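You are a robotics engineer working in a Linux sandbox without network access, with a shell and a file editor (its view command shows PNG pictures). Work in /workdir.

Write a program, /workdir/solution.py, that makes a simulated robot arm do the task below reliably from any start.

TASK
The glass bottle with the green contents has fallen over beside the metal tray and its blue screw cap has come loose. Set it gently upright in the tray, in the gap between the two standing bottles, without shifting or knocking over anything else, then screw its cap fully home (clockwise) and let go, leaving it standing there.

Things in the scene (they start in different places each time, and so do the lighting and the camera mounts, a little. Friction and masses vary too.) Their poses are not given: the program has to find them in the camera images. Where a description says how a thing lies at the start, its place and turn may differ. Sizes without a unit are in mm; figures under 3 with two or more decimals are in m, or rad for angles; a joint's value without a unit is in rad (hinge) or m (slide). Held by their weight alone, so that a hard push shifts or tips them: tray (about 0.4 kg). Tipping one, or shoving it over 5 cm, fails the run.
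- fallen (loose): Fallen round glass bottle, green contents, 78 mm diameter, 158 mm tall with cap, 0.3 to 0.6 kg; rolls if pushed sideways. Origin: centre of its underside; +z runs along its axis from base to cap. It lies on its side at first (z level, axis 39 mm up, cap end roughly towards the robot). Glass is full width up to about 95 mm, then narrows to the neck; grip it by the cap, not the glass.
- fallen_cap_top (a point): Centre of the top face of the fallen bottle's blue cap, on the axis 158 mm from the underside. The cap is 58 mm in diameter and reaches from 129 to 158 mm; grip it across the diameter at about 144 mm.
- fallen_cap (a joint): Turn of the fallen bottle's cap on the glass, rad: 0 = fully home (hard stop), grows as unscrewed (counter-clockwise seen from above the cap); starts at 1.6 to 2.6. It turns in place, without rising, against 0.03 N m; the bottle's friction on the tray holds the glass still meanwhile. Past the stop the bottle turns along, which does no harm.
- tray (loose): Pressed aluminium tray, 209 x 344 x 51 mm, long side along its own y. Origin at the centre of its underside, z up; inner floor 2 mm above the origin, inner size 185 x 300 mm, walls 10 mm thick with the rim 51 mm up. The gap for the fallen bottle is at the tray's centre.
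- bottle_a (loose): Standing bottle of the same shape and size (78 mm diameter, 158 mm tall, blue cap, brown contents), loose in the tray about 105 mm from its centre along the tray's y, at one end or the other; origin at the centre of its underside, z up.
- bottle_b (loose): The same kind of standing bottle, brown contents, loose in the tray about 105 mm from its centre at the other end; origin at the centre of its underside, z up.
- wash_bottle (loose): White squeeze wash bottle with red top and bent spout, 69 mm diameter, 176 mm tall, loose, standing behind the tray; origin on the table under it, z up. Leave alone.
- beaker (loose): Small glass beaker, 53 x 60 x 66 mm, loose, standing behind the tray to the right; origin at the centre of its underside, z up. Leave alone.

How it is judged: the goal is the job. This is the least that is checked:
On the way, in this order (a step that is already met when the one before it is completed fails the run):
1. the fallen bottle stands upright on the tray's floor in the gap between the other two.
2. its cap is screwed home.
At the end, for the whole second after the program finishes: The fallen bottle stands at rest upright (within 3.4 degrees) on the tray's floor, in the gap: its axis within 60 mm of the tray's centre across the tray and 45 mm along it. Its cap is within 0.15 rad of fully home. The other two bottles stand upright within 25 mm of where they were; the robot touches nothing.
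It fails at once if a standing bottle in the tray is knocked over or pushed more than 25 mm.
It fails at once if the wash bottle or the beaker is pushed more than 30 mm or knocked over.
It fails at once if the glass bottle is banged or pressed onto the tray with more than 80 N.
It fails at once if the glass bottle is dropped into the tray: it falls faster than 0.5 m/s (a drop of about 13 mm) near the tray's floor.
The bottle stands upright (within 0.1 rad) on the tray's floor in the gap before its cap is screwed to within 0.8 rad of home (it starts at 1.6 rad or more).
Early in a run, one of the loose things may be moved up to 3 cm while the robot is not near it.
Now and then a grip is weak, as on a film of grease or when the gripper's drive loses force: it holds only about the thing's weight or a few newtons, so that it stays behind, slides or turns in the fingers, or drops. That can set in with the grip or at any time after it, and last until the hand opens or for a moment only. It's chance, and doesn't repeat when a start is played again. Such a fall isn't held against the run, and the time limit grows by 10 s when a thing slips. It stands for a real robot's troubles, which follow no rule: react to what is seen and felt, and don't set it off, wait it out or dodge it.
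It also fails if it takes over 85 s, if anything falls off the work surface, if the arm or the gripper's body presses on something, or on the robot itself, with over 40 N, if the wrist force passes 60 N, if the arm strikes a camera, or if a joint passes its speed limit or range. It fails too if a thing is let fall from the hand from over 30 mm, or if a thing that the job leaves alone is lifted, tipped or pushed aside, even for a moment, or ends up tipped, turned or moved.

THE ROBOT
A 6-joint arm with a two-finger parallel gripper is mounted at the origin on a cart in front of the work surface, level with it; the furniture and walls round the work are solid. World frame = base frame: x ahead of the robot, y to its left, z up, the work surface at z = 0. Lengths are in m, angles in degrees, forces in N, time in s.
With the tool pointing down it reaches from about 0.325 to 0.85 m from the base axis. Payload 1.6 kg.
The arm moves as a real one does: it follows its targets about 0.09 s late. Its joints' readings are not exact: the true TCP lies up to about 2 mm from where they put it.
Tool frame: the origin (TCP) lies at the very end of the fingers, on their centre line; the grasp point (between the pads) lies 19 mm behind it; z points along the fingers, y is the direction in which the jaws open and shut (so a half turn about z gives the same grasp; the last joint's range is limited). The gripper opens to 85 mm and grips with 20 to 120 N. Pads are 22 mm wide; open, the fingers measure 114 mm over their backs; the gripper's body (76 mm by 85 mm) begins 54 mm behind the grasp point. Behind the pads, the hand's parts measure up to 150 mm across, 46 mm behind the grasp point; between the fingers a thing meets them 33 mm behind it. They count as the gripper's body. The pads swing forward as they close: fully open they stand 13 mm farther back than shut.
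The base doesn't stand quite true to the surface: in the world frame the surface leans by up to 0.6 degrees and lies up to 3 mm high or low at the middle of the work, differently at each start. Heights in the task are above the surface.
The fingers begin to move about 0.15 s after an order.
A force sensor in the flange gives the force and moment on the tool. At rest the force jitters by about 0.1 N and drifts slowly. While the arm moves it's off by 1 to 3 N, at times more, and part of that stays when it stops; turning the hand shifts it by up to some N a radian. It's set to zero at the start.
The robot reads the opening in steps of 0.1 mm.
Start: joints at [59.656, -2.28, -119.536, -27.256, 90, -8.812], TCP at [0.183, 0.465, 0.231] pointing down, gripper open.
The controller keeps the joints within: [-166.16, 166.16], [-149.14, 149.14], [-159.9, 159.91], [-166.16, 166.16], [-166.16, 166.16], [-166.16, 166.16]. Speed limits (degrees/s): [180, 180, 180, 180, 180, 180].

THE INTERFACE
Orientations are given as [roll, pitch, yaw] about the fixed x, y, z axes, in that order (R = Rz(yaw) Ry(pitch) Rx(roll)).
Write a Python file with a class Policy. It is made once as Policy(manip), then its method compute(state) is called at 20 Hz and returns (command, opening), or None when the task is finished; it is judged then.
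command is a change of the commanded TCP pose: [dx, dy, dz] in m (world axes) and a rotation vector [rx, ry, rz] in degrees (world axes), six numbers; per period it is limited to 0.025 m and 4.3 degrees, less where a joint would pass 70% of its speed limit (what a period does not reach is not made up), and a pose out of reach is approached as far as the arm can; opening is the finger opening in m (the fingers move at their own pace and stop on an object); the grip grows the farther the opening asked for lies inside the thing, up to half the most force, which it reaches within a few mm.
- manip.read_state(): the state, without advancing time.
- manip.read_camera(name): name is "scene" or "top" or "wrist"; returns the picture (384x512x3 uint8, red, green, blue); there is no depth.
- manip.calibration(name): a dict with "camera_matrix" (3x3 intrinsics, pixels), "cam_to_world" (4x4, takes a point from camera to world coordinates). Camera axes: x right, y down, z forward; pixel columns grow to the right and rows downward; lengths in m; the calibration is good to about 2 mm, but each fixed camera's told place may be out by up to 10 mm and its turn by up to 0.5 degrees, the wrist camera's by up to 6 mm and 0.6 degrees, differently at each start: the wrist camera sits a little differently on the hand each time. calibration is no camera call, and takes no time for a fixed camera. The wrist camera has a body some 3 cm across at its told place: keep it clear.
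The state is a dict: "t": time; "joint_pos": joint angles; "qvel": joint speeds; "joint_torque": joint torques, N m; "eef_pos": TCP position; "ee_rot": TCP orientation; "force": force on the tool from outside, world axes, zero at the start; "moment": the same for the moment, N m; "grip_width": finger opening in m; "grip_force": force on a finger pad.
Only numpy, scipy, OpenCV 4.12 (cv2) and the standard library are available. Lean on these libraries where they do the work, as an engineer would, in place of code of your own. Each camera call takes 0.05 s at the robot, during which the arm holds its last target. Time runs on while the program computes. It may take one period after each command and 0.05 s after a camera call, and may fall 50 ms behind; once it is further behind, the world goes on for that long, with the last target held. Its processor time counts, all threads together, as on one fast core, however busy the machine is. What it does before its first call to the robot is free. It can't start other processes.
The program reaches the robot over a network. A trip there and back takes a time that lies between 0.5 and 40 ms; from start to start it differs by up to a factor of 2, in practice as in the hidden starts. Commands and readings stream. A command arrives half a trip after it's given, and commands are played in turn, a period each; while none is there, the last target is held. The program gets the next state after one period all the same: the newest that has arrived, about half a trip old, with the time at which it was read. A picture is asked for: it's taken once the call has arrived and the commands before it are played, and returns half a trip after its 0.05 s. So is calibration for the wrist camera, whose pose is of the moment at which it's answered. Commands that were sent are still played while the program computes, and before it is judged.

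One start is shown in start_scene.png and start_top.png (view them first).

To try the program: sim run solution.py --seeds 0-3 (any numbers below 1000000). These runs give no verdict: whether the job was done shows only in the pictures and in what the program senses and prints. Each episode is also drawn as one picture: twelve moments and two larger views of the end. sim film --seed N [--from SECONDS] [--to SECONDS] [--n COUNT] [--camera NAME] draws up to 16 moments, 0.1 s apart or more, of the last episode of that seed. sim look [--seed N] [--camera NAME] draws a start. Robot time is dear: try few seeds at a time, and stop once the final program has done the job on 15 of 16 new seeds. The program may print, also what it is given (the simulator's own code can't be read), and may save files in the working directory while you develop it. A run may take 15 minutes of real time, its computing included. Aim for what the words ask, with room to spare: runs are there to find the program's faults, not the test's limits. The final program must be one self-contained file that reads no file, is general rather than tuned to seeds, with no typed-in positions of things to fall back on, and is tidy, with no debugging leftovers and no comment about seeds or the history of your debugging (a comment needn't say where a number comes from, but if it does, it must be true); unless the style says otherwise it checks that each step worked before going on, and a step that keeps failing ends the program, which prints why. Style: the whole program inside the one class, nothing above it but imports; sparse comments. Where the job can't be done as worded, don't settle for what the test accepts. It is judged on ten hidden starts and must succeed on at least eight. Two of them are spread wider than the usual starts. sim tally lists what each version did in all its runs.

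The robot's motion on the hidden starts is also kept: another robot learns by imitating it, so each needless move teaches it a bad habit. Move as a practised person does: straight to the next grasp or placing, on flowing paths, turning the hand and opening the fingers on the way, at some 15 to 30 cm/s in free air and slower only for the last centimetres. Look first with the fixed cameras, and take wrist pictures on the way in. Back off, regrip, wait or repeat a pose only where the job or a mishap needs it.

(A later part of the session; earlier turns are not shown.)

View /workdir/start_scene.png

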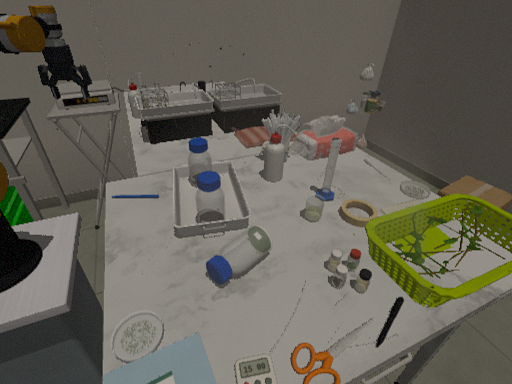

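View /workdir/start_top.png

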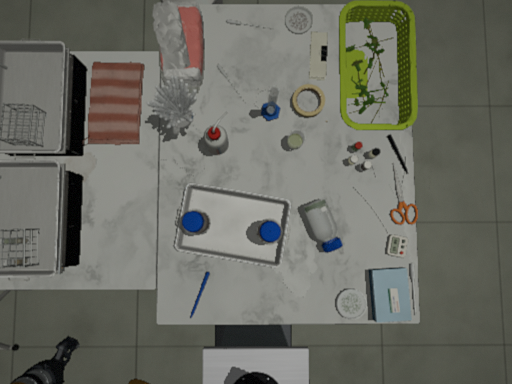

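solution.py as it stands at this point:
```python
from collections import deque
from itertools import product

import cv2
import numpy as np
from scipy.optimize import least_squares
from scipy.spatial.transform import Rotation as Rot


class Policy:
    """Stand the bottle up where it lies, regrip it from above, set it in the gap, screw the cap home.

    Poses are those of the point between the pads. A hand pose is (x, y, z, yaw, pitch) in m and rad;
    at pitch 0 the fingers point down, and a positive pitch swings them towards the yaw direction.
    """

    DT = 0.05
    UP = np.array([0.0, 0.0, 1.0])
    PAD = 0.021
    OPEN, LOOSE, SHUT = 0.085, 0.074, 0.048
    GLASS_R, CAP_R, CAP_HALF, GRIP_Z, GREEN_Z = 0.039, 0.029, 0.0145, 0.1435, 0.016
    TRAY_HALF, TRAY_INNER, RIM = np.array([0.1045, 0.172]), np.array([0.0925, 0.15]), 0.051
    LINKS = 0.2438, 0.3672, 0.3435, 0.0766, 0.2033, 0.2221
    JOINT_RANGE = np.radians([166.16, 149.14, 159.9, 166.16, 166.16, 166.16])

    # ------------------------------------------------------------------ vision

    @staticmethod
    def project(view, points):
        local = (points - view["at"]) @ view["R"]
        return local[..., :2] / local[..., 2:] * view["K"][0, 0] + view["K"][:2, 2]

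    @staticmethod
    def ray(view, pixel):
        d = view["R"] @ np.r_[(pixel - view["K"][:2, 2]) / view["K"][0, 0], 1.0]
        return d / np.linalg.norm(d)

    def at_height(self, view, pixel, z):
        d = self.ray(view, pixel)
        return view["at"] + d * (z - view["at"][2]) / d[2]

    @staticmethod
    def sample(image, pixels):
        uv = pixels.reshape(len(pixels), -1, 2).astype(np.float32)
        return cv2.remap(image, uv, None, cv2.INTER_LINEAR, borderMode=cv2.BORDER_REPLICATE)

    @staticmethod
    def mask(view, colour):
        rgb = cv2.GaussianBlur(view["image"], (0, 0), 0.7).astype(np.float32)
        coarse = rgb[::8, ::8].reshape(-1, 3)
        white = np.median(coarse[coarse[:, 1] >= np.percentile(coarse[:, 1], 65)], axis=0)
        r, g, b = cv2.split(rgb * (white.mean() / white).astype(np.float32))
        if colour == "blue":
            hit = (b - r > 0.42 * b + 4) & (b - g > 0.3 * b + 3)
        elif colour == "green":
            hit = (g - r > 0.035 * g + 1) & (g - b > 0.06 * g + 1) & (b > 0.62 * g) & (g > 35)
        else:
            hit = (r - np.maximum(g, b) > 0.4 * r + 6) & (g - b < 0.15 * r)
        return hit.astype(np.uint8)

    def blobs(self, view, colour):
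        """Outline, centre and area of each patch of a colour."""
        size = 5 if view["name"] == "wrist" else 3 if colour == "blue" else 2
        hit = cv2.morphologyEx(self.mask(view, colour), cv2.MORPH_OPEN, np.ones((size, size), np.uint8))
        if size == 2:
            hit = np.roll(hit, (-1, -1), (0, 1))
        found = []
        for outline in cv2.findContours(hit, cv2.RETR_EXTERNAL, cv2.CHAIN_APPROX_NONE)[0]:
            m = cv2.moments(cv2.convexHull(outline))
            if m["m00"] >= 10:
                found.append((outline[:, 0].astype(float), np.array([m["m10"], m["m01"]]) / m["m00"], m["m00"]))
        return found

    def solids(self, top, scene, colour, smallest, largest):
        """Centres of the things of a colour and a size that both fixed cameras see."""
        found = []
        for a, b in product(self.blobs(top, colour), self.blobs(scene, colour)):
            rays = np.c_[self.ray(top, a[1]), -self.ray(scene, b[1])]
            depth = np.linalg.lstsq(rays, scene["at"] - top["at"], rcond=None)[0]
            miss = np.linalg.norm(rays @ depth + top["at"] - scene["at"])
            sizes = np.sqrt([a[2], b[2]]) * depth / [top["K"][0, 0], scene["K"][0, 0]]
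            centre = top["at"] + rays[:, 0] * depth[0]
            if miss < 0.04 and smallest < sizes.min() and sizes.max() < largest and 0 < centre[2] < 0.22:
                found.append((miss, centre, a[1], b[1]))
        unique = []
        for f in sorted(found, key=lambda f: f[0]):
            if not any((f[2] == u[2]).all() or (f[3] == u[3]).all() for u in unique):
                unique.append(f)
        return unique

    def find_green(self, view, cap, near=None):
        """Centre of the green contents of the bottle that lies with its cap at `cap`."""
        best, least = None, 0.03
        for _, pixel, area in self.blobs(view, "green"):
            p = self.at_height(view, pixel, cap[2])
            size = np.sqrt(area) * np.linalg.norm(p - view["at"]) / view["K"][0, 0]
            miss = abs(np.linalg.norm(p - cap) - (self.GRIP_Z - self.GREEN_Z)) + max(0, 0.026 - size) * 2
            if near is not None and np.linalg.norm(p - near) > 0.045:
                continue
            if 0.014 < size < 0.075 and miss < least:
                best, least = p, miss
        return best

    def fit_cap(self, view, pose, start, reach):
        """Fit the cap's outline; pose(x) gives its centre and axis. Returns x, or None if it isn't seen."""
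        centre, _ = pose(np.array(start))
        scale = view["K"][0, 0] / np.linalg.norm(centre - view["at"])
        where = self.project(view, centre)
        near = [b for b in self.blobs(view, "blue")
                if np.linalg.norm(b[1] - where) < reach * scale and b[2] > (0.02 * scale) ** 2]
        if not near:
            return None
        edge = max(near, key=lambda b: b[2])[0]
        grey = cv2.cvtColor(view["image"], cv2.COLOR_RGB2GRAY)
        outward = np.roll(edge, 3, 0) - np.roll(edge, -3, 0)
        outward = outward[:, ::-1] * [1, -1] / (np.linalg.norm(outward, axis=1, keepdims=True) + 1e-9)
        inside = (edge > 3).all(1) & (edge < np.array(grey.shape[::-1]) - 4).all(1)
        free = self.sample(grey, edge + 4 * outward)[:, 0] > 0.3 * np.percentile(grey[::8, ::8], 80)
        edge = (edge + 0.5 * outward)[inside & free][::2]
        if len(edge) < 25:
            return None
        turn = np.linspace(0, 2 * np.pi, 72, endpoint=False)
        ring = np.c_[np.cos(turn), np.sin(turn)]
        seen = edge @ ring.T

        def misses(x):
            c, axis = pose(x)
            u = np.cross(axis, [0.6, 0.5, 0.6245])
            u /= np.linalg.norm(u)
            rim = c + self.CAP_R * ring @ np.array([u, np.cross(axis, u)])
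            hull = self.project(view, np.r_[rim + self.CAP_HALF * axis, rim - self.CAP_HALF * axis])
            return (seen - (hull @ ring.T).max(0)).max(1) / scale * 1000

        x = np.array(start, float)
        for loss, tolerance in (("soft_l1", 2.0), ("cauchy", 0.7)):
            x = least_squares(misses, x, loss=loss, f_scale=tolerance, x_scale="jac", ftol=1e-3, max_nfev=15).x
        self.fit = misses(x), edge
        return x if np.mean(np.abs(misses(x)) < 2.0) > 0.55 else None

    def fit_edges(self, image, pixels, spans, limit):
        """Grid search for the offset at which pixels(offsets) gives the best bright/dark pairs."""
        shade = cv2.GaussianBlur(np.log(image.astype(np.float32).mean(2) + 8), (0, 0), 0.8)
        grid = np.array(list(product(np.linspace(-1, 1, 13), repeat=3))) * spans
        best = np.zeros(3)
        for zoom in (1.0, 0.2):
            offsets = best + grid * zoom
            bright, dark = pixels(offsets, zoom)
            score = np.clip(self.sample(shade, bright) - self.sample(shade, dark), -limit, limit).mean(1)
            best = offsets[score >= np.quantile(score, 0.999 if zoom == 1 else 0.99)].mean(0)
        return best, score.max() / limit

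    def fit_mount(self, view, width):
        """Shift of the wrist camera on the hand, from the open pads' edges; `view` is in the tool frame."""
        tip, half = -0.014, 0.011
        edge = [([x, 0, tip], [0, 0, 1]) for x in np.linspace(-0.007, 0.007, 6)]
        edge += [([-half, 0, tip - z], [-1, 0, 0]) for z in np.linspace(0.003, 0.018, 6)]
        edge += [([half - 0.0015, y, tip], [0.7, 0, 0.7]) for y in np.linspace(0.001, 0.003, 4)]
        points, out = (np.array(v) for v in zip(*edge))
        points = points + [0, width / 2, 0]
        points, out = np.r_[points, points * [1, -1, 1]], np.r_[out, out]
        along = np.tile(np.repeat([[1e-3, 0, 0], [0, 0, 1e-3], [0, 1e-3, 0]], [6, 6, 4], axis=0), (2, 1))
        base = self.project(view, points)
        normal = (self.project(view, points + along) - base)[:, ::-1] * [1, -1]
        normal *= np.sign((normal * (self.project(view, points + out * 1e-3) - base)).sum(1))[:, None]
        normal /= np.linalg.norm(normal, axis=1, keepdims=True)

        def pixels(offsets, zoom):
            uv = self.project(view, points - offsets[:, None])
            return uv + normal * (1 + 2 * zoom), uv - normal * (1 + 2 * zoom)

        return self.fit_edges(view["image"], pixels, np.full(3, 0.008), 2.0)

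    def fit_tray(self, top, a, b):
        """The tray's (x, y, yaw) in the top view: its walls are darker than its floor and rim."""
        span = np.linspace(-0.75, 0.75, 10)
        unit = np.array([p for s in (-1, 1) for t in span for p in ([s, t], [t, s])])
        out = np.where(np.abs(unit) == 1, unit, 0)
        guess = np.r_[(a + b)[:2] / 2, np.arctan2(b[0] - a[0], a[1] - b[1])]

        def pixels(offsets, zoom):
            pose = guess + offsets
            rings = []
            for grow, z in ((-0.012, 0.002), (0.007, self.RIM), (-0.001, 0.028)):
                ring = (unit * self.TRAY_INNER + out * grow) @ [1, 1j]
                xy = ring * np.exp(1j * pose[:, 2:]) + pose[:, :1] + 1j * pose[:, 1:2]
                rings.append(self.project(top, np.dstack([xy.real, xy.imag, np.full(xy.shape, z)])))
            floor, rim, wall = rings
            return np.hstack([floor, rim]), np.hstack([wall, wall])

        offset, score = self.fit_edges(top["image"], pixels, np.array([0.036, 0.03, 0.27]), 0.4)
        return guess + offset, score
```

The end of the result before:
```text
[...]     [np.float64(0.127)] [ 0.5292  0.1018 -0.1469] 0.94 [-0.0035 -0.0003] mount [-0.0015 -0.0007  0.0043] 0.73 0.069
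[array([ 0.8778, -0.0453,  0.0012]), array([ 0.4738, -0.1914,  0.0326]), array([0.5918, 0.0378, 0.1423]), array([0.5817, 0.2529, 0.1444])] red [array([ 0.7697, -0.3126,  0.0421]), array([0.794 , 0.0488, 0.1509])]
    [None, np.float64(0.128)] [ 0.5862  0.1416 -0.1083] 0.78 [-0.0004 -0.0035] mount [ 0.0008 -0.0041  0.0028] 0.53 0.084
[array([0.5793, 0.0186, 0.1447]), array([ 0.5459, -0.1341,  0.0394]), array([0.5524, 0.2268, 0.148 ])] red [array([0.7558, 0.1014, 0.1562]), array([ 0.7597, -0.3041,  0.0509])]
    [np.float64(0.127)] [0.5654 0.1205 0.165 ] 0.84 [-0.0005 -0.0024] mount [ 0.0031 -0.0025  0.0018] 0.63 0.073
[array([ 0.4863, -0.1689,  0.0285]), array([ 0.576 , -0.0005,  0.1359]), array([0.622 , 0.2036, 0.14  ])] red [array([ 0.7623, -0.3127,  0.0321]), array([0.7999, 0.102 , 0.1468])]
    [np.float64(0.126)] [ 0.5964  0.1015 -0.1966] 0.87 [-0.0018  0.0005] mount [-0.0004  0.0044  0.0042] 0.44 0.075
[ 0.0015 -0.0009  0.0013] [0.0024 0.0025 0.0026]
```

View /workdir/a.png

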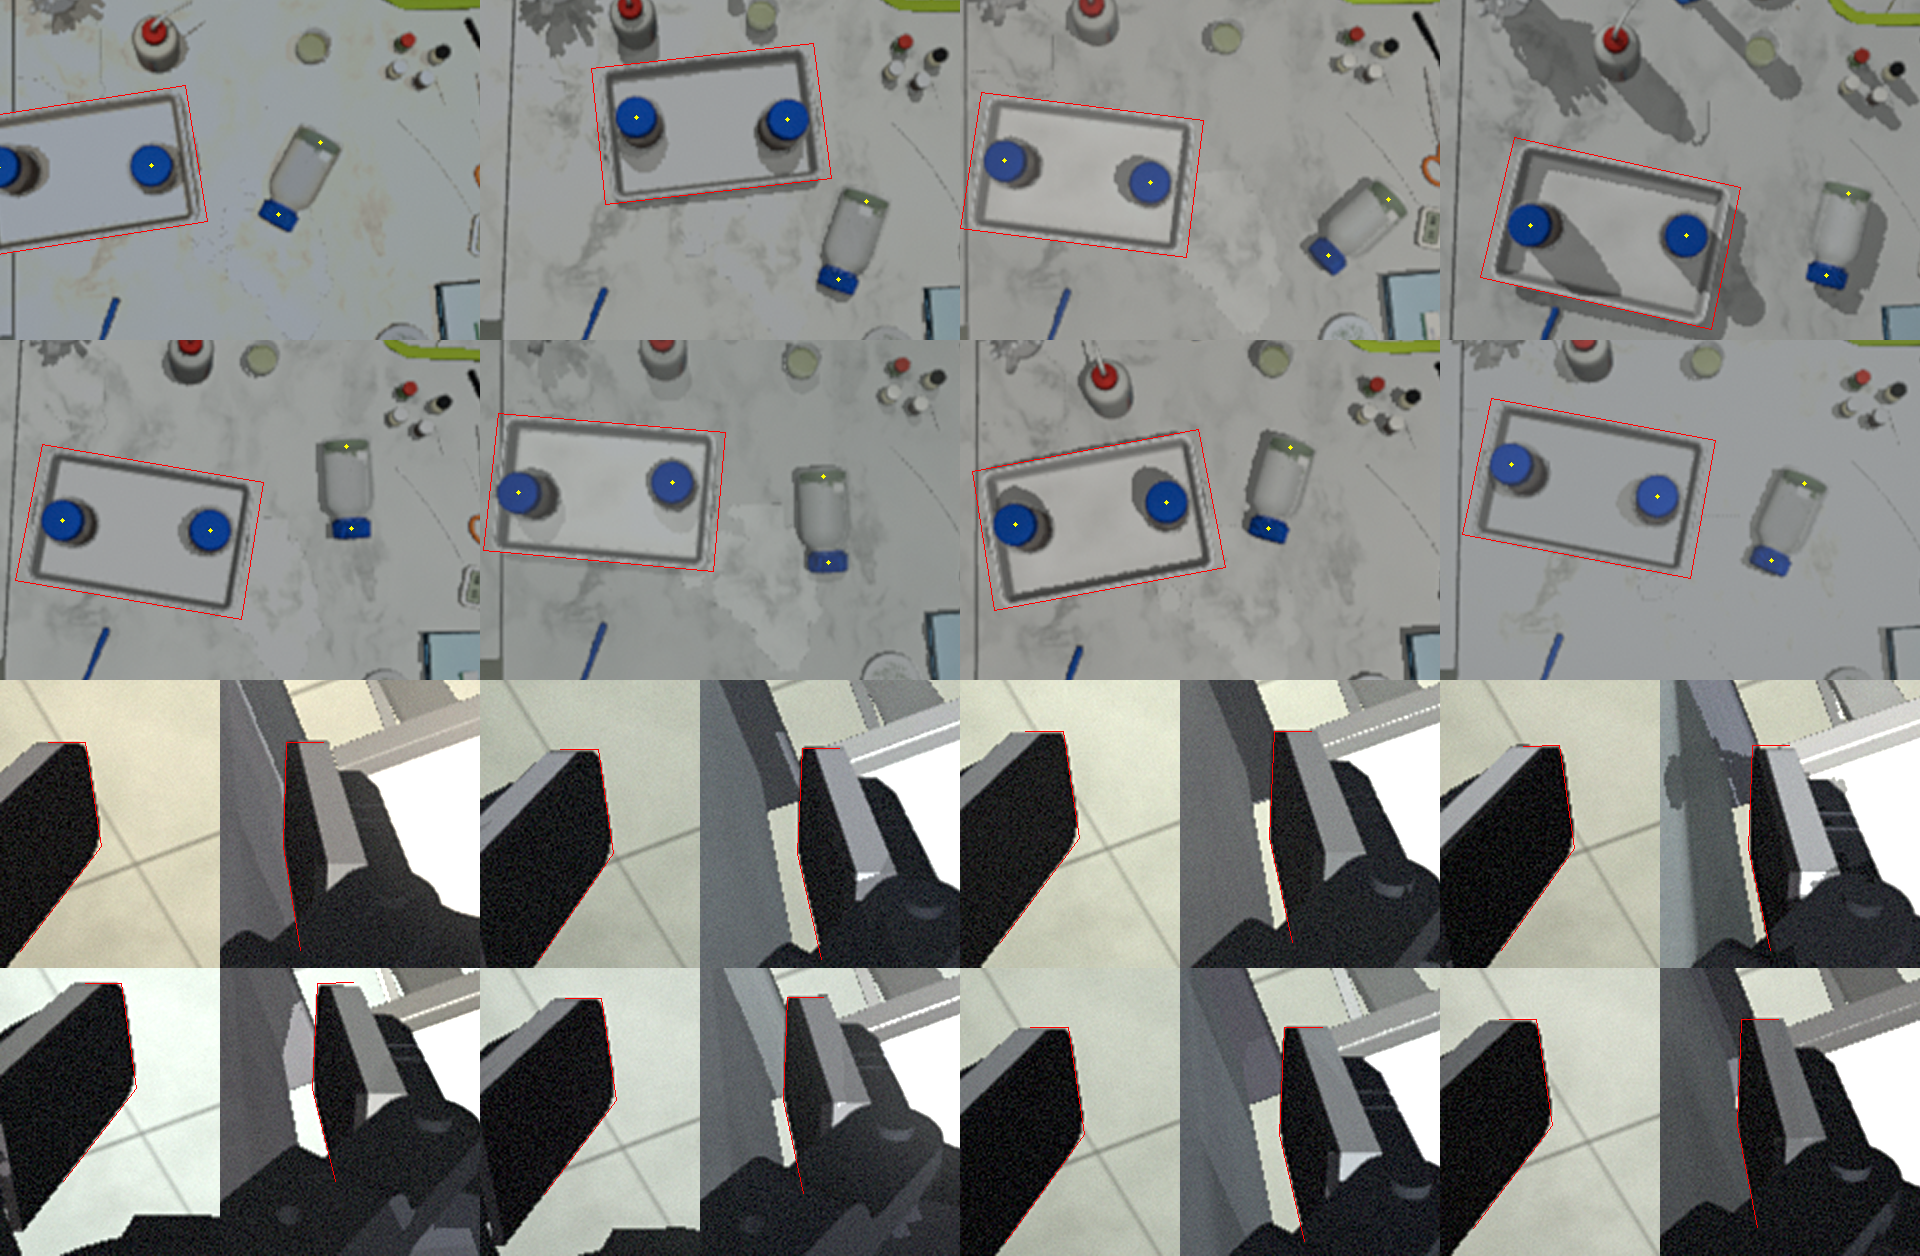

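```bash
cd /workdir; python3 - <<'E'
s=open('solution.py').read()
head,vision=s.split("    # ------------------------------------------------------------------ vision\n")
open('p_head.txt','w').write(head); open('p_vision.txt','w').write("    # ------------------------------------------------------------------ vision\n"+vision)
E
cat > p_task.txt <<'E'
    class Mishap(Exception):
        pass

    def __init__(self, manip):
        self.manip = manip
        self.steps = self.job()
        self.opening = self.OPEN
        self.holding = False
        self.forces = deque(maxlen=8)
        self.window = np.hanning(11)[1:-1] / np.hanning(11).sum()
        self.mount = None
        self.others = None
        self.wash = []
        self.bias = np.zeros(3)
        self.spots = []

    def compute(self, state):
        self.state = state
        return next(self.steps, None)

    # ------------------------------------------------------------------ the job

    def job(self):
        self.restart_from(self.measured())
        for attempt in range(6):
            try:
                if attempt:
                    yield from self.back_off()
                self.calibrate_wrist()
                cap, green = self.survey()
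                if green is None:
                    yield from self.reach_standing(cap)
                else:
                    yield from self.stand_up(cap, green)
                yield from self.grip_from_above()
                yield from self.set_in_gap()
                yield from self.screw_home()
                yield from self.leave()
                print("Done: the bottle stands in the gap with its cap home.")
                return
            except self.Mishap as mishap:
                print(f"{self.state['t']:.1f} s: {mishap}")
        print("Giving up: the step above keeps failing.")

    def stand_up(self, cap, green):
        heading = self.bearing(green - cap)
        plan = self.plan_standing(cap, heading)
        yield from self.travel(self.grasp_poses(cap, heading, plan)[0])
        for _ in range(3):
            cap, heading = self.measure_lying(cap, heading)
            plan = self.plan_standing(cap, heading, plan)
            above, near, grasp = self.grasp_poses(cap, heading, plan)
            if np.linalg.norm(above[:2] - self.aim[:2]) < 0.03:
                break
            yield from self.follow([above - [0, 0, 0.02, 0, 0]], 0.12)
        yield from self.follow([near], 0.15)
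        yield from self.follow([grasp], 0.07)
        yield from self.settle()
        yield from self.close(lambda: self.review_tray(cap, heading))
        plan = self.plan_standing(cap, heading, plan, held=True)
        self.spots.append(plan["spot"])
        path = self.raising_path(cap, heading, plan)
        yield from self.follow(path, 0.16, 0.85)
        self.measure_in_hand()
        yield from self.touch_down(self.GRIP_Z, 0.0)
        yield from self.release(self.OPEN)
        upright = np.r_[self.aim[:3], self.wound_yaw(self.aim[:3], self.aim[3], 0.3), 0.0]
        yield from self.follow([upright], 0.1, 1.0)

    def reach_standing(self, cap):
        yaw = self.wound_yaw(cap, self.aim[3], 0.3)
        yield from self.travel(np.r_[cap[:2], self.GRIP_Z + 0.08, yaw, 0.0])
        cap = self.measure_standing(cap, 0.05)
        if cap is None:
            raise self.Mishap("the standing bottle isn't where it was seen")
        yield from self.follow([np.r_[cap + 0.04 * self.UP, yaw, 0.0], np.r_[cap, yaw, 0.0]], 0.08)

    def grip_from_above(self):
        yield from self.wait(4)
        cap = self.measure_standing(self.aim[:3], 0.04)
        if cap is None:
            raise self.Mishap("the bottle didn't stay upright")
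        yield from self.follow([np.r_[cap, self.aim[3:]]], 0.05)
        yield from self.wait(3)
        yield from self.close()

    def set_in_gap(self):
        start, floor = self.aim.copy(), self.aim[2] + 0.002
        yaw = self.wound_yaw(self.gap(), start[3], 0.3)
        path = self.carrying_path(start, yaw)
        yield from self.follow(path, 0.2)
        self.measure_neighbours()
        gap = self.gap()
        yield from self.follow([np.r_[gap, floor + 0.04, yaw, 0], np.r_[gap, floor + 0.014, yaw, 0]], 0.1)
        yield from self.touch_down(floor, 4.0)

    def screw_home(self):
        yield from self.follow([self.aim - [0, 0, 0, 2.95, 0]], 0.1, 1.1)
        yield from self.settle()

    def leave(self):
        yield from self.release(self.LOOSE)
        yield from self.follow([self.aim + [0, 0, 0.08, 0, 0]], 0.15)
        yield from self.settle()
        cap = self.measure_standing(self.aim[:3] - 0.08 * self.UP, 0.03)
        if cap is None or np.linalg.norm(cap[:2] - self.gap()) > 0.03:
            raise self.Mishap("the bottle isn't standing in the gap")

    def back_off(self):
        self.restart_from(self.measured())
        yield from self.release(self.OPEN)
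        yield from self.follow([self.aim + [0, 0, 0.1, 0, 0]], 0.15)
        yield from self.settle()

    # ------------------------------------------------------------------ looking

    def look(self, name, in_tool=False):
        image = self.manip.read_camera(name)
        if name != "wrist" or self.mount is None:
            told = self.manip.calibration(name)
            pose = np.array(told["cam_to_world"])
            return dict(name=name, image=image, K=np.array(told["camera_matrix"]), R=pose[:3, :3], at=pose[:3, 3])
        view = dict(self.mount, image=image)
        if not in_tool:
            state = self.manip.read_state()
            R = Rot.from_euler("xyz", state["ee_rot"], degrees=True).as_matrix()
            view.update(R=R @ view["R"], at=R @ view["at"] + state["eef_pos"])
        return view

    def calibrate_wrist(self):
        if self.mount is not None:
            return
        view = self.look("wrist")
        R = Rot.from_euler("xyz", self.state["ee_rot"], degrees=True).as_matrix()
        view.update(R=R.T @ view["R"], at=R.T @ (view["at"] - self.state["eef_pos"]))
        shift, score = self.fit_mount(view, self.state["grip_width"])
        self.mount = dict(view, at=view["at"] + shift * (score > 0.25))

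    def survey(self):
        """Find everything with the fixed cameras. Returns our cap and, if the bottle lies, its contents."""
        top, scene = self.look("top"), self.look("scene")
        caps = self.solids(top, scene, "blue", 0.028, 0.062)
        standing = [self.at_height(top, c[2], self.GRIP_Z) for c in caps if c[1][2] > 0.11]
        if self.others is None:
            pairs = [(a, b) for a, b in product(standing, repeat=2) if a[1] > b[1]]
            if not pairs:
                raise self.Mishap("the two standing bottles aren't seen")
            self.locate_tray(top, *min(pairs, key=lambda p: abs(np.linalg.norm(p[0] - p[1]) - 0.21)))
            self.wash = [c[1] for c in self.solids(top, scene, "red", 0.012, 0.05) if c[1][2] > 0.11]
        for cap in standing:
            if np.linalg.norm(self.others - self.bias - cap, axis=1).min() > 0.06:
                return cap + self.bias, None
        for c in caps:
            cap = self.at_height(top, c[2], self.GLASS_R)
            green = self.find_green(top, cap) if c[1][2] <= 0.11 else None
            if green is not None:
                return cap + self.bias, green + self.bias
        raise self.Mishap("the green bottle isn't seen")

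    def locate_tray(self, top, a, b):
        tray, score = self.fit_tray(top, a, b)
        if score < 0.4:
            tray = np.r_[(a + b)[:2] / 2, self.bearing(a - b) - np.pi / 2]
        self.others, self.tray = np.array([a, b]) + self.bias, tray + self.bias

    def review_tray(self, cap, heading):
        """Look again in case something has moved; the bottle in the fingers shows the top camera's error."""
        top = self.look("top")
        seen = np.array([self.at_height(top, b[1], self.GRIP_Z) for b in self.blobs(top, "blue") if b[2] > 230])
        pair = self.others - self.bias
        for i in range(2 if len(seen) else 0):
            gaps = np.linalg.norm(seen - pair[i], axis=1)
            if gaps.min() < 0.05:
                pair[i] = seen[gaps.argmin()]
        true = cap + (self.GRIP_Z - self.GREEN_Z) * self.direction(heading)
        green = self.find_green(top, cap - self.bias, true)
        if green is not None and np.linalg.norm(true - green) < 0.03:
            self.bias = (true - green) * [1, 1, 0]
        self.locate_tray(top, *pair)

    def measure_lying(self, cap, heading):
        view = self.look("wrist")
        x = self.fit_cap(view, lambda x: (np.r_[x[:2], self.GLASS_R], self.direction(x[2])),
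                         [*cap[:2], heading], 0.07)
        if x is None:
            raise self.Mishap("the wrist camera doesn't see the fallen bottle's cap")
        cap = np.r_[x[:2], self.GLASS_R]
        green = self.find_green(view, cap, cap + (self.GRIP_Z - self.GREEN_Z) * self.direction(heading))
        if green is not None:
            heading += self.wrap(self.bearing(green - cap) - heading)
        return cap, heading

    def measure_standing(self, near, reach):
        x = self.fit_cap(self.look("wrist"), lambda x: (np.r_[x, near[2]], self.UP), near[:2], reach)
        return None if x is None else np.r_[x, near[2]]

    def measure_in_hand(self):
        view = self.look("wrist", in_tool=True)

    def measure_neighbours(self):
        view = self.look("wrist")
        shifts = []
        for cap in self.others:
            x = self.fit_cap(view, lambda x: (np.r_[x, self.GRIP_Z + 0.002], self.UP), cap[:2], 0.035)
            if x is not None and np.linalg.norm(x - cap[:2]) < 0.025:
                shifts.append(np.r_[x - cap[:2], 0.0])
        if shifts:
            shift = np.mean(shifts, axis=0)
            self.others, self.tray, self.bias = self.others + shift, self.tray + shift, self.bias + shift

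    # ------------------------------------------------------------------ planning

    @staticmethod
    def wrap(angle):
        return (angle + np.pi) % (2 * np.pi) - np.pi

    @staticmethod
    def bearing(v):
        return np.arctan2(v[1], v[0])

    @staticmethod
    def direction(angle):
        return np.array([np.cos(angle), np.sin(angle), 0.0])

    @staticmethod
    def bezier(a, b, c, d):
        u = np.linspace(0, 1, 31)[:, None]
        return (1 - u) ** 3 * a + 3 * u * (1 - u) ** 2 * b + 3 * u * u * (1 - u) * c + u ** 3 * d

    @staticmethod
    def rotation(pose):
        return Rot.from_euler("ZY", pose[..., 3:] * [1, -1]) * Rot.from_euler("x", np.pi)

    def joints(self, poses):
        """Joint angles for hand poses, and where the first wrist joint then is."""
        d1, a2, a3, d4, d5, d6 = self.LINKS
        R = self.rotation(poses).as_matrix()
        centre = poses[:, :3] - (d6 - self.PAD) * R[:, :, 2]
        q1 = self.bearing(centre.T) - np.arcsin(np.minimum(1, d4 / np.hypot(*centre.T[:2])))
        base = Rot.from_rotvec(q1[:, None] * self.UP)
        lean, q5, q6 = (base.inv() * Rot.from_matrix(R[:, :, ::-1] * [1, -1, 1])).as_euler("YZX").T
        wrist = base.inv().apply(centre) - d5 * np.c_[np.sin(lean), 0 * lean, np.cos(lean)]
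        r, h = wrist[:, 0], wrist[:, 2] - d1
        q3 = -np.arccos(np.clip((r * r + h * h - a2 * a2 - a3 * a3) / (2 * a2 * a3), -1, 1))
        q2 = np.arctan2(r, h) + np.arctan2(a3 * np.sin(q3), a2 + a3 * np.cos(q3))
        return np.c_[q1, q2, q3, self.wrap(lean - q2 + q3), q5 + np.pi / 2, q6], base.apply(wrist)

    def in_tray_frame(self, points):
        p = ((points[..., :2] - self.tray[:2]) @ [1, 1j]) * np.exp(-1j * self.tray[2])
        return np.stack([p.real, p.imag], axis=-1)

    def room(self, points):
        """Distance from points to the tray's walls and to the things that stand."""
        def solid(side, above):
            return np.hypot(np.maximum(side, 0), np.maximum(above, 0)) + np.minimum(np.maximum(side, above), 0)

        p, z = np.abs(self.in_tray_frame(points)), points[..., 2]
        outside = solid(*np.moveaxis(p - self.TRAY_HALF, -1, 0))
        gaps = [solid(np.maximum(outside, (self.TRAY_INNER - p).min(-1)), z - self.RIM)]
        for things, radius, height in ((self.others, self.GLASS_R, 0.12), (self.others, self.CAP_R, 0.16),
                                       (self.wash, 0.05, 0.19)):
            gaps += [solid(np.linalg.norm(points[..., :2] - c[:2], axis=-1) - radius, z - height) for c in things]
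        return np.min(gaps, axis=0)

    def hand_room(self, poses):
        """Least clearance of the hand and wrist over the poses; negative if the arm can't take them."""
        q, wrist = self.joints(poses)
        if (np.abs(q) > self.JOINT_RANGE - [0.1, 0.1, 0.12, 0.45, 0.35, 0.1]).any() or q[:, 2].max() > -0.3 \
                or np.abs(np.diff(q, axis=0)).max() > 2 or q[:, 4].min() < 0.35:
            return -1.0
        balls = np.array([[0, 0.046, 0, 0.012], [0, -0.046, 0, 0.012], [0, 0.056, -0.046, 0.02],
                          [0, -0.056, -0.046, 0.02], [0, 0, -0.085, 0.05], [0, 0, -0.14, 0.05],
                          [0, 0, -0.2, 0.055], [0, 0, -0.24, 0.05], [*(self.mount["at"] + self.PAD * self.UP), 0.03]])
        points = poses[:, None, :3] + np.einsum("nij,kj->nki", self.rotation(poses).as_matrix(), balls[:, :3])
        link = np.stack([wrist, (wrist + points[:, 6]) / 2], axis=1)
        points, radii = np.hstack([points, link]), np.r_[balls[:, 3], 0.075, 0.055]
        return min((self.room(points) - radii).min(), (points[:, 4:, 2] - radii[4:]).min() - 0.035,
                   np.hypot(*wrist[wrist[:, 2] < 0.3].T[:2]).min(initial=1) - 0.185)

    def grasp_poses(self, cap, heading, plan):
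        """Poses above, near and at the lying bottle's cap."""
        yaw = self.bearing(cap) + self.wrap(heading + (plan["side"] < 0) * np.pi - self.bearing(cap))
        way = self.UP - 0.4 * plan["tilt"] * self.direction(heading)
        return np.array([np.r_[cap + way * h, yaw, plan["side"] * plan["tilt"]] for h in (0.125, 0.035, 0.0)])

    def raising_path(self, cap, heading, plan):
        """From the grasp to upright over the spot, the bottle's foot just clear of what is below it."""
        grasp = self.grasp_poses(cap, heading, plan)[2]
        u = np.linspace(0, 1, 16)
        rise, shift = u * np.pi / 2, u * u * (3 - 2 * u)
        z = self.GRIP_Z * np.sin(rise) + self.GLASS_R * np.cos(rise) + 0.012 + plan["lift"] * (u < 1)
        path = np.c_[cap[:2] + np.outer(shift, plan["spot"] - cap[:2]), z,
                     grasp[3] + plan["turn"] * shift, grasp[4] - plan["side"] * rise]
        if plan["lift"]:
            path[-2, [0, 1, 3, 4]] = path[-1, [0, 1, 3, 4]]
        return path

    def bottle_room(self, path, plan):
        rise = plan["tilt"] - plan["side"] * path[:, 4]
        down = np.c_[plan["side"] * np.cos(rise) * [np.cos(path[:, 3]), np.sin(path[:, 3])], ].reshape(2, -1)
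        down = np.r_[down, -np.sin(rise)[None]].T
        points = path[:, None, :3] + down[:, None] * np.array([0.05, 0.085, 0.115])[:, None]
        return self.room(points).min(axis=1) - self.GLASS_R

    def plan_standing(self, cap, heading, earlier=None, held=False):
        """How to grip the lying bottle and where to stand it: the least motion that leaves room."""
        along, across = self.direction(heading)[:2], self.direction(heading + np.pi / 2)[:2]
        inside = (np.abs(self.in_tray_frame(cap)) < self.TRAY_HALF).all()
        spots = [cap[:2] + a * along + b * across for a in (0.035, 0.01) for b in (0, 0.02, -0.02, 0.04, -0.04)]
        spots = [s for s in spots + self.spots if self.room(np.r_[s, 0.03]) > self.GLASS_R + 0.018
                 and (np.abs(self.in_tray_frame(s)) > self.TRAY_HALF).any()]
        grips = product((1, -1), np.radians([45, 35, 28, 22, 15, 5]))
        if held:
            grips = [(earlier["side"], earlier["tilt"])]
        plans = []
        for side, tilt in grips:
            plan = dict(side=side, tilt=tilt)
            room = 1.0 if held else self.hand_room(self.grasp_poses(cap, heading, plan))
            for spot, turn in product(spots if room > 0 else [], (0, 0.4, -0.4, 0.9, -0.9, 1.6, -1.6)):
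                away = np.linalg.norm(spot - cap[:2] - 0.035 * along)
                cost = 8 * away + 0.5 * abs(turn) - tilt + 0.3 * (side < 0) + 60 * max(0, 0.01 - room)
                if earlier is not None:
                    cost += 2 * abs(side * tilt - earlier["side"] * earlier["tilt"])
                plans.append((cost, dict(plan, spot=spot, turn=turn, lift=0.06 * (inside or away > 0.06))))
        for _, plan in sorted(plans, key=lambda p: p[0]):
            path = self.raising_path(cap, heading, plan)
            bottle = self.bottle_room(path, plan)
            if bottle.min() > min(0.012, bottle[0] - 0.003) \
                    and self.hand_room(np.r_[path[2:], [path[-1] * [1, 1, 1, 1, 0]]]) > 0.012:
                return plan
        raise self.Mishap("there is no clear way to grip the bottle and stand it up")

    def gap(self):
        """Midway between the two bottles, on the tray's long centre line."""
        along = self.in_tray_frame(self.others)[:, 1].mean()
        return self.tray[:2] + along * self.direction(self.tray[2] + np.pi / 2)[:2]

    def wound_yaw(self, point, yaw, least):
        """The yaw nearest to `yaw` that leaves the last joint room for the whole turn of the cap."""
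        return np.clip(yaw, self.bearing(point) + least - 0.13, self.bearing(point) + 2.2)

    def carrying_path(self, start, yaw):
        """Up over the rim, round the front of the nearer bottle and into the mouth of the gap."""
        inward = self.direction(self.tray[2])[:2]
        mouth = self.gap() - 0.04 * inward
        behind = max(0.0, (start[:2] - mouth) @ inward)
        tight = np.linalg.norm(self.others[:, None, :2] - [start[:2], mouth], axis=2).min()
        for swing in np.arange(0.02, 0.2, 0.01):
            xy = self.bezier(start[:2], start[:2] - (behind + swing) * inward * 0.8, mouth - swing * inward, mouth)
            if np.linalg.norm(self.others[:, None, :2] - xy, axis=2).min() > min(tight, 0.115) - 0.002:
                break
        run = np.r_[0, np.cumsum(np.linalg.norm(np.diff(xy, axis=0), axis=1))]
        blocked = self.room(np.c_[xy, np.full(len(xy), 0.03)]) < self.GLASS_R + 0.015
        free = np.clip(run[blocked].min(initial=1), 1e-3, 0.08)
        rise = np.sqrt(1 - (1 - np.minimum(run / free, 1)) ** 2)
        path = np.c_[xy, start[2] + 0.072 * rise, start[3] + (yaw - start[3]) * run / run[-1], 0 * run]
        return np.insert(path, 1, np.r_[start[:2], (start[2] + path[1, 2]) / 2, start[3:]], axis=0)

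    # ------------------------------------------------------------------ moving

    def measured(self):
        R = Rot.from_euler("xyz", self.state["ee_rot"], degrees=True)
        x, y, z = R.as_matrix().T
        p = self.state["eef_pos"] - self.PAD * z
        yaw = self.bearing(p) + self.wrap(self.bearing(y) + np.pi / 2 - self.bearing(p))
        return np.r_[p, yaw, np.arctan2(x[2], -z[2])]

    def restart_from(self, pose):
        self.aim, self.sent = pose.copy(), getattr(self, "sent", pose).copy()
        self.trail = deque([pose.copy()] * len(self.window), maxlen=len(self.window))

    def tick(self):
        """One period. The commanded pose is a running mean of the aim, which rounds starts, stops and corners."""
        self.trail.append(self.aim.copy())
        pose = self.window @ np.array(self.trail)
        new, old = self.rotation(pose), self.rotation(self.sent)
        shift = pose[:3] - self.sent[:3] + self.PAD * (new.apply(self.UP) - old.apply(self.UP))
        self.sent = pose
        yield np.r_[shift, (new * old.inv()).as_rotvec(degrees=True)], self.opening
        self.forces.append(np.array(self.state["force"]))
        if self.holding and self.state["grip_width"] < 2 * self.CAP_R - 0.007:
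            raise self.Mishap("the cap slipped out of the fingers")
        if np.linalg.norm(self.forces[-1] - self.forces[0]) > 30:
            raise self.Mishap("the hand ran into something")

    def wait(self, periods):
        for _ in range(periods):
            yield from self.tick()

    def settle(self):
        yield from self.wait(len(self.window) - 1)

    def follow(self, poses, speed, turning=1.0):
        path = np.vstack([self.aim, *poses])
        step = np.diff(path, axis=0)
        swing = np.abs(self.wrap(np.diff(self.joints(path)[0], axis=0))).max(1)
        spans = np.max([np.linalg.norm(step[:, :3], axis=1) / speed, np.hypot(*step[:, 3:].T) / turning,
                        swing / 1.6], axis=0)
        times = np.r_[0, np.cumsum(spans + 1e-6)]
        for t in np.linspace(0, times[-1], int(np.ceil(times[-1] / self.DT)) + 1)[1:]:
            self.aim = np.array([np.interp(t, times, column) for column in path.T])
            yield from self.tick()

    def travel(self, goal):
        """Swing round the base, over the bottles, and come down on the goal, turning the hand on the way."""
        a, d = (np.r_[np.hypot(*p[:2]), self.bearing(p), p[2:]] for p in (self.aim, goal))
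        far = np.linalg.norm(goal[:2] - self.aim[:2])
        for height in max(a[2], d[2]) + np.arange(0, 0.16, 0.02):
            b, c = a + (d - a) * [0.4, 0.4, 0, 0.4, 0.1], d - (d - a) * [0, 0, 0, 0, 0.1]
            b[2] = c[2] = height
            path = self.bezier(a, b, c, d)
            path[:, :2] = path[:, :1] * np.c_[np.cos(path[:, 1]), np.sin(path[:, 1])]
            if far < 0.1 or self.hand_room(path[4:-6]) > 0.04:
                break
        slow = np.linalg.norm(path[:, :3] - goal[:3], axis=1) < 0.035
        if not slow.all():
            yield from self.follow(path[~slow], 0.29)
        yield from self.follow(path[slow], 0.1)
        yield from self.follow([goal - [0, 0, 0.008, 0, 0]], 0.05)

    def close(self, meanwhile=None):
        self.opening = self.SHUT
        widths = deque(maxlen=3)
        for n in range(40):
            yield from self.tick()
            if n == 3 and meanwhile:
                meanwhile()
            widths.append(self.state["grip_width"])
            if n > 5 and np.ptp(widths) < 0.0004 and widths[-1] < self.LOOSE:
                break
        if abs(widths[-1] - 2 * self.CAP_R) > 0.005:
            raise self.Mishap("the fingers didn't close on the cap")
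        self.holding = True

    def release(self, opening):
        self.holding, self.opening = False, opening
        for _ in range(30):
            yield from self.tick()
            if self.state["grip_width"] > 0.068:
                return

    def touch_down(self, level, press):
        """Lower the bottle until the surface bears it."""
        history = deque(maxlen=10)
        while self.aim[2] > level - 0.015:
            self.aim[2] -= 0.015 * self.DT
            yield from self.tick()
            history.append(self.state["force"][2])
            if len(history) > 5 and history[-1] - np.median(history) > 3.0:
                self.restart_from(self.sent)
                return
        raise self.Mishap("the bottle didn't meet the surface")

E
cat > dev_tail.txt <<'E'


import pickle, time, os
Base = Policy
class Policy(Base):
    def __init__(s, m):
        super().__init__(m); s.log=[]; s.pics=[]; s.phase=''; s.tag=None
        np.set_printoptions(precision=4,suppress=True,linewidth=200)
        for n in ('stand_up','reach_standing','grip_from_above','set_in_gap','screw_home','leave','back_off','close','release','touch_down'):
            s.wrapg(n)
        for n in ('survey','measure_lying','measure_standing','measure_in_hand','measure_neighbours','review_tray','plan_standing','fit_mount'):
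            s.wrapf(n)
    def say(s,*a):
        s.text=getattr(s,'text','')+'%.2f '%s.state['t']+' '.join(str(x) for x in a)+'\n'
    def wrapg(s,n):
        f=getattr(s,n)
        def g(*a,**k):
            s.phase=n; s.say(n,s.aim); r=yield from f(*a,**k); s.phase=n+'+'; return r
        setattr(s,n,g)
    def wrapf(s,n):
        f=getattr(s,n)
        def g(*a,**k):
            t=time.process_time(); r=f(*a,**k); s.say(' ',n,r,'bias',s.bias,'cpu %.3f'%(time.process_time()-t)); return r
        setattr(s,n,g)
    def look(s,name,*a,**k):
        v=super().look(name,*a,**k); s.pics.append(dict(v,t=s.state['t'],phase=s.phase,st=s.manip.read_state(),fits=[])); return v
    def fit_cap(s,view,pose,*a):
        x=super().fit_cap(view,pose,*a)
        if x is not None: s.pics[-1]['fits'].append(pose(x))
        return x
    def compute(s,st):
        try: r=super().compute(st)
        except Exception:
            import traceback; print(traceback.format_exc()); r=None
        if s.tag is None: s.tag='%06d'%(int(abs(s.manip.calibration('top')['cam_to_world'][0][3])*1e8)%1000000)
        s.log.append(dict(st,phase=s.phase,sent=s.sent.copy(),meas=s.measured(),op=s.opening))
        if r is None or (st['t']>getattr(s,'nxt',4)):
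            s.nxt=st['t']+4
            if r is None or DUMP: pickle.dump((s.log,s.pics,s.text),open('d/r%s.pkl'%s.tag,'wb'))
        if r is None: print('tag',s.tag); VERB and print(s.text)
        return r
VERB=True; DUMP=True
E
cat > mk.sh <<'E'
cat p_head.txt p_task.txt p_vision.txt > solution.py; cat solution.py dev_tail.txt > dev.py
E
python3 - <<'E'
s=open('p_task.txt').read()
s=s.replace('''        down = np.c_[plan["side"] * np.cos(rise) * [np.cos(path[:, 3]), np.sin(path[:, 3])], ].reshape(2, -1)
        down = np.r_[down, -np.sin(rise)[None]].T
''','''        level = plan["side"] * np.cos(rise)
        down = np.c_[level * np.cos(path[:, 3]), level * np.sin(path[:, 3]), -np.sin(rise)]
''')
open('p_task.txt','w').write(s)
E
sh mk.sh
cat > tp.py <<'E'
import pickle,glob,cv2,numpy as np,time
from solution import Policy
np.set_printoptions(precision=3,suppress=True,linewidth=190)
class M:
    def __init__(s,d):s.d=d
    def read_camera(s,n):return s.d[n]
    def calibration(s,n):return s.d[n+'_cal']
for f in sorted(glob.glob('d/s*.pkl')):
    d=pickle.load(open(f,'rb'));P=Policy(M(d));P.state=d['st'];P.restart_from(P.measured());P.calibrate_wrist()
    cap,g=P.survey();h=P.bearing(g-cap);t=time.time();pl=P.plan_standing(cap,h);t=time.time()-t
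    gp=P.grasp_poses(cap,h,pl);q,w=P.joints(gp)
    path=P.raising_path(cap,h,pl)
    cp=P.carrying_path(np.r_[pl['spot'],.1435,0,0],.3)
    print(cap[:2],round(np.degrees(h)),pl['side'],round(np.degrees(pl['tilt'])),pl['spot']-cap[:2],pl['turn'],pl['lift'],'room',round(P.hand_room(gp),3),round(P.hand_room(path),3),P.bottle_room(path,pl).min().round(3),np.degrees(q[2]).round(),w[2],cp[:,0].min().round(3),round(t,3))
print(np.degrees(P.joints(P.measured()[None])[0]),d['st']['joint_pos'])
E
python3 tp.py
```

```text
[ 0.514 -0.17 ] -15 1 28 [ 0.034 -0.009] 0 0.0 room 0.008 0.008 0.023 [ -29.   53. -133. -123.   97.  -13.] [ 0.265 -0.059  0.123] 0.513 0.009
[ 0.466 -0.247] 13 1 35 [0.034 0.008] 0 0.0 room 0.024 0.036 0.074 [ -48.   50. -136. -115.  120.  -55.] [ 0.224 -0.131  0.138] 0.383 0.021
[ 0.532 -0.232] -38 1 28 [ 0.008 -0.006] 0 0.0 room 0.012 0.024 0.05 [ -30.   53. -125. -116.   86.    7.] [ 0.301 -0.085  0.122] 0.47 0.023
[ 0.423 -0.251] 30 1 45 [0.03  0.018] 0 0.0 room 0.014 0.026 0.095 [ -57.   43. -140.  -96.  135.  -86.] [ 0.19  -0.152  0.171] 0.395 0.022
[ 0.501 -0.215] -29 1 28 [ 0.031 -0.017] 0 0.0 room 0.011 0.023 0.098 [ -32.   53. -132. -123.   91.   -3.] [ 0.266 -0.075  0.121] 0.481 0.009
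[ 0.411 -0.261] 21 1 45 [0.033 0.013] 0 0.0 room 0.014 0.026 0.055 [ -59.   49. -142. -111.  134.  -76.] [ 0.175 -0.141  0.147] 0.419 0.013
Traceback (most recent call last):
  File "/workdir/tp.py", line 10, in <module>
    cap,g=P.survey();h=P.bearing(g-cap);t=time.time();pl=P.plan_standing(cap,h);t=time.time()-t
                                                         ~~~~~~~~~~~~~~~^^^^^^^
  File "/workdir/solution.py", line 356, in plan_standing
    raise self.Mishap("there is no clear way to grip the bottle and stand it up")
solution.Policy.Mishap: there is no clear way to grip the bottle and stand it up
```

```bash
cd /workdir; python3 - <<'E'
s=open('p_task.txt').read()
s=s.replace('''        outside = solid(*np.moveaxis(p - self.TRAY_HALF, -1, 0))
''','''        body = solid(*np.moveaxis(p - self.TRAY_INNER - [0.002, 0.002], -1, 0)) - 0.01
        outside = np.minimum(body, solid(p[..., 0] - 0.04, p[..., 1] - self.TRAY_HALF[1]))
''')
s=s.replace('''[[0, 0.046, 0, 0.012], [0, -0.046, 0, 0.012], [0, 0.056, -0.046, 0.02],
                          [0, -0.056, -0.046, 0.02],''','''[[0, 0.04, 0, 0.013], [0, -0.04, 0, 0.013], [0, 0.055, -0.046, 0.018],
                          [0, -0.055, -0.046, 0.018],''')
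s=s.replace("if room > 0 else []","if room > -0.004 else []")
s=s.replace('''        for _, plan in sorted(plans, key=lambda p: p[0]):
            path = self.raising_path(cap, heading, plan)
            bottle = self.bottle_room(path, plan)
            if bottle.min() > min(0.012, bottle[0] - 0.003) \\
                    and self.hand_room(np.r_[path[2:], [path[-1] * [1, 1, 1, 1, 0]]]) > 0.012:
                return plan
''','''        plans.sort(key=lambda p: p[0])
        for margin, count in ((0.012, 60), (0.0, 600)):
            for _, plan in plans[:count]:
                path = self.raising_path(cap, heading, plan)
                bottle = self.bottle_room(path, plan)
                if bottle.min() > min(margin, bottle[0] - 0.003) \\
                        and self.hand_room(np.r_[path[2:], [path[-1] * [1, 1, 1, 1, 0]]]) > margin:
                    return plan
''')
s=s.replace('''        yield from self.follow([near], 0.15)
''','''        self.opening = self.LOOSE
        yield from self.follow([near], 0.15)
''')
s=s.replace("np.radians([45, 35, 28, 22, 15, 5])","np.radians([40, 33, 26, 20, 12, 0])")
open('p_task.txt','w').write(s)
E
sh mk.sh; python3 tp.py
```

```text
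[ 0.514 -0.17 ] -15 1 26 [ 0.034 -0.009] 0 0.0 room 0.021 0.021 0.034 [ -29.   51. -133. -119.   96.  -13.] [ 0.268 -0.06   0.133] 0.513 0.009
[ 0.466 -0.247] 13 1 40 [0.034 0.008] 0 0.0 room 0.009 0.021 0.085 [ -49.   54. -135. -121.  125.  -55.] [ 0.216 -0.133  0.119] 0.383 0.017
[ 0.532 -0.232] -38 1 26 [ 0.008 -0.006] 0 0.0 room 0.021 0.032 0.05 [ -30.   51. -126. -112.   87.    7.] [ 0.303 -0.087  0.131] 0.47 0.013
[ 0.423 -0.251] 30 1 40 [0.03  0.018] 0 0.0 room 0.019 0.031 0.095 [ -55.   40. -140.  -94.  130.  -84.] [ 0.196 -0.149  0.18 ] 0.395 0.014
[ 0.501 -0.215] -29 1 26 [ 0.031 -0.017] 0 0.0 room 0.021 0.033 0.105 [ -32.   51. -132. -119.   91.   -3.] [ 0.268 -0.076  0.131] 0.481 0.012
[ 0.411 -0.261] 21 1 40 [0.033 0.013] 0 0.0 room 0.019 0.031 0.055 [ -57.   46. -142. -108.  129.  -75.] [ 0.182 -0.14   0.159] 0.419 0.018
[ 0.507 -0.154] -38 1 26 [ 0.028 -0.021] 0 0.0 room 0.013 0.013 0.035 [ -23.   51. -134. -120.   83.   14.] [ 0.267 -0.029  0.133] 0.518 0.01
[ 0.466 -0.302] 9 1 40 [0.035 0.005] 0 0.0 room 0.009 0.021 0.136 [ -53.   54. -130. -116.  125.  -55.] [ 0.224 -0.171  0.119] 0.479 0.015
[ 0.497 -0.11 ] -32 1 26 [ 0.03  -0.019] 0 0.0 room 0.023 0.035 0.099 [ -19.   52. -137. -124.   84.   12.] [ 0.249 -0.004  0.133] 0.456 0.009
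[ 0.407 -0.205] -20 1 12 [ 0.009 -0.003] 0 0.0 room 0.034 0.037 0.039 [ -38.   37. -145. -103.   94.  -17.] [ 0.211 -0.068  0.195] 0.413 0.01
[ 0.419 -0.252] -49 1 26 [ 0.023 -0.027] 0 0.0 room 0.022 0.034 0.198 [ -38.   53. -140. -128.   85.   10.] [ 0.217 -0.072  0.132] 0.392 0.01
[ 0.42  -0.258] -16 1 26 [ 0.034 -0.009] 0 0.0 room 0.022 0.042 0.115 [ -46.   51. -141. -124.  103.  -27.] [ 0.204 -0.1    0.141] 0.364 0.013
[ 0.541 -0.22 ] 4 1 33 [0.035 0.002] 0 0.0 room 0.008 0.02 0.104 [ -37.   54. -126. -116.  111.  -36.] [ 0.285 -0.118  0.118] 0.418 0.015
[ 0.474 -0.19 ] 1 1 26 [0.035 0.001] 0 0.0 room 0.03 0.042 0.116 [ -37.   48. -138. -118.  106.  -35.] [ 0.234 -0.079  0.147] 0.472 0.013
[ 0.546 -0.134] -17 1 26 [ 0.01  -0.003] 0 0.0 room 0.019 0.027 0.042 [ -23.   51. -129. -116.   92.   -5.] [ 0.293 -0.038  0.131] 0.464 0.011
[ 0.486 -0.168] -24 1 26 [ 0.032 -0.014] 0 0.0 room 0.021 0.033 0.082 [ -28.   52. -137. -125.   92.   -4.] [ 0.245 -0.045  0.131] 0.457 0.01
[[  59.67    -2.273 -119.669  -27.129   89.959   -8.806]] [  59.664   -2.279 -119.674  -27.126   89.974   -8.812]
```

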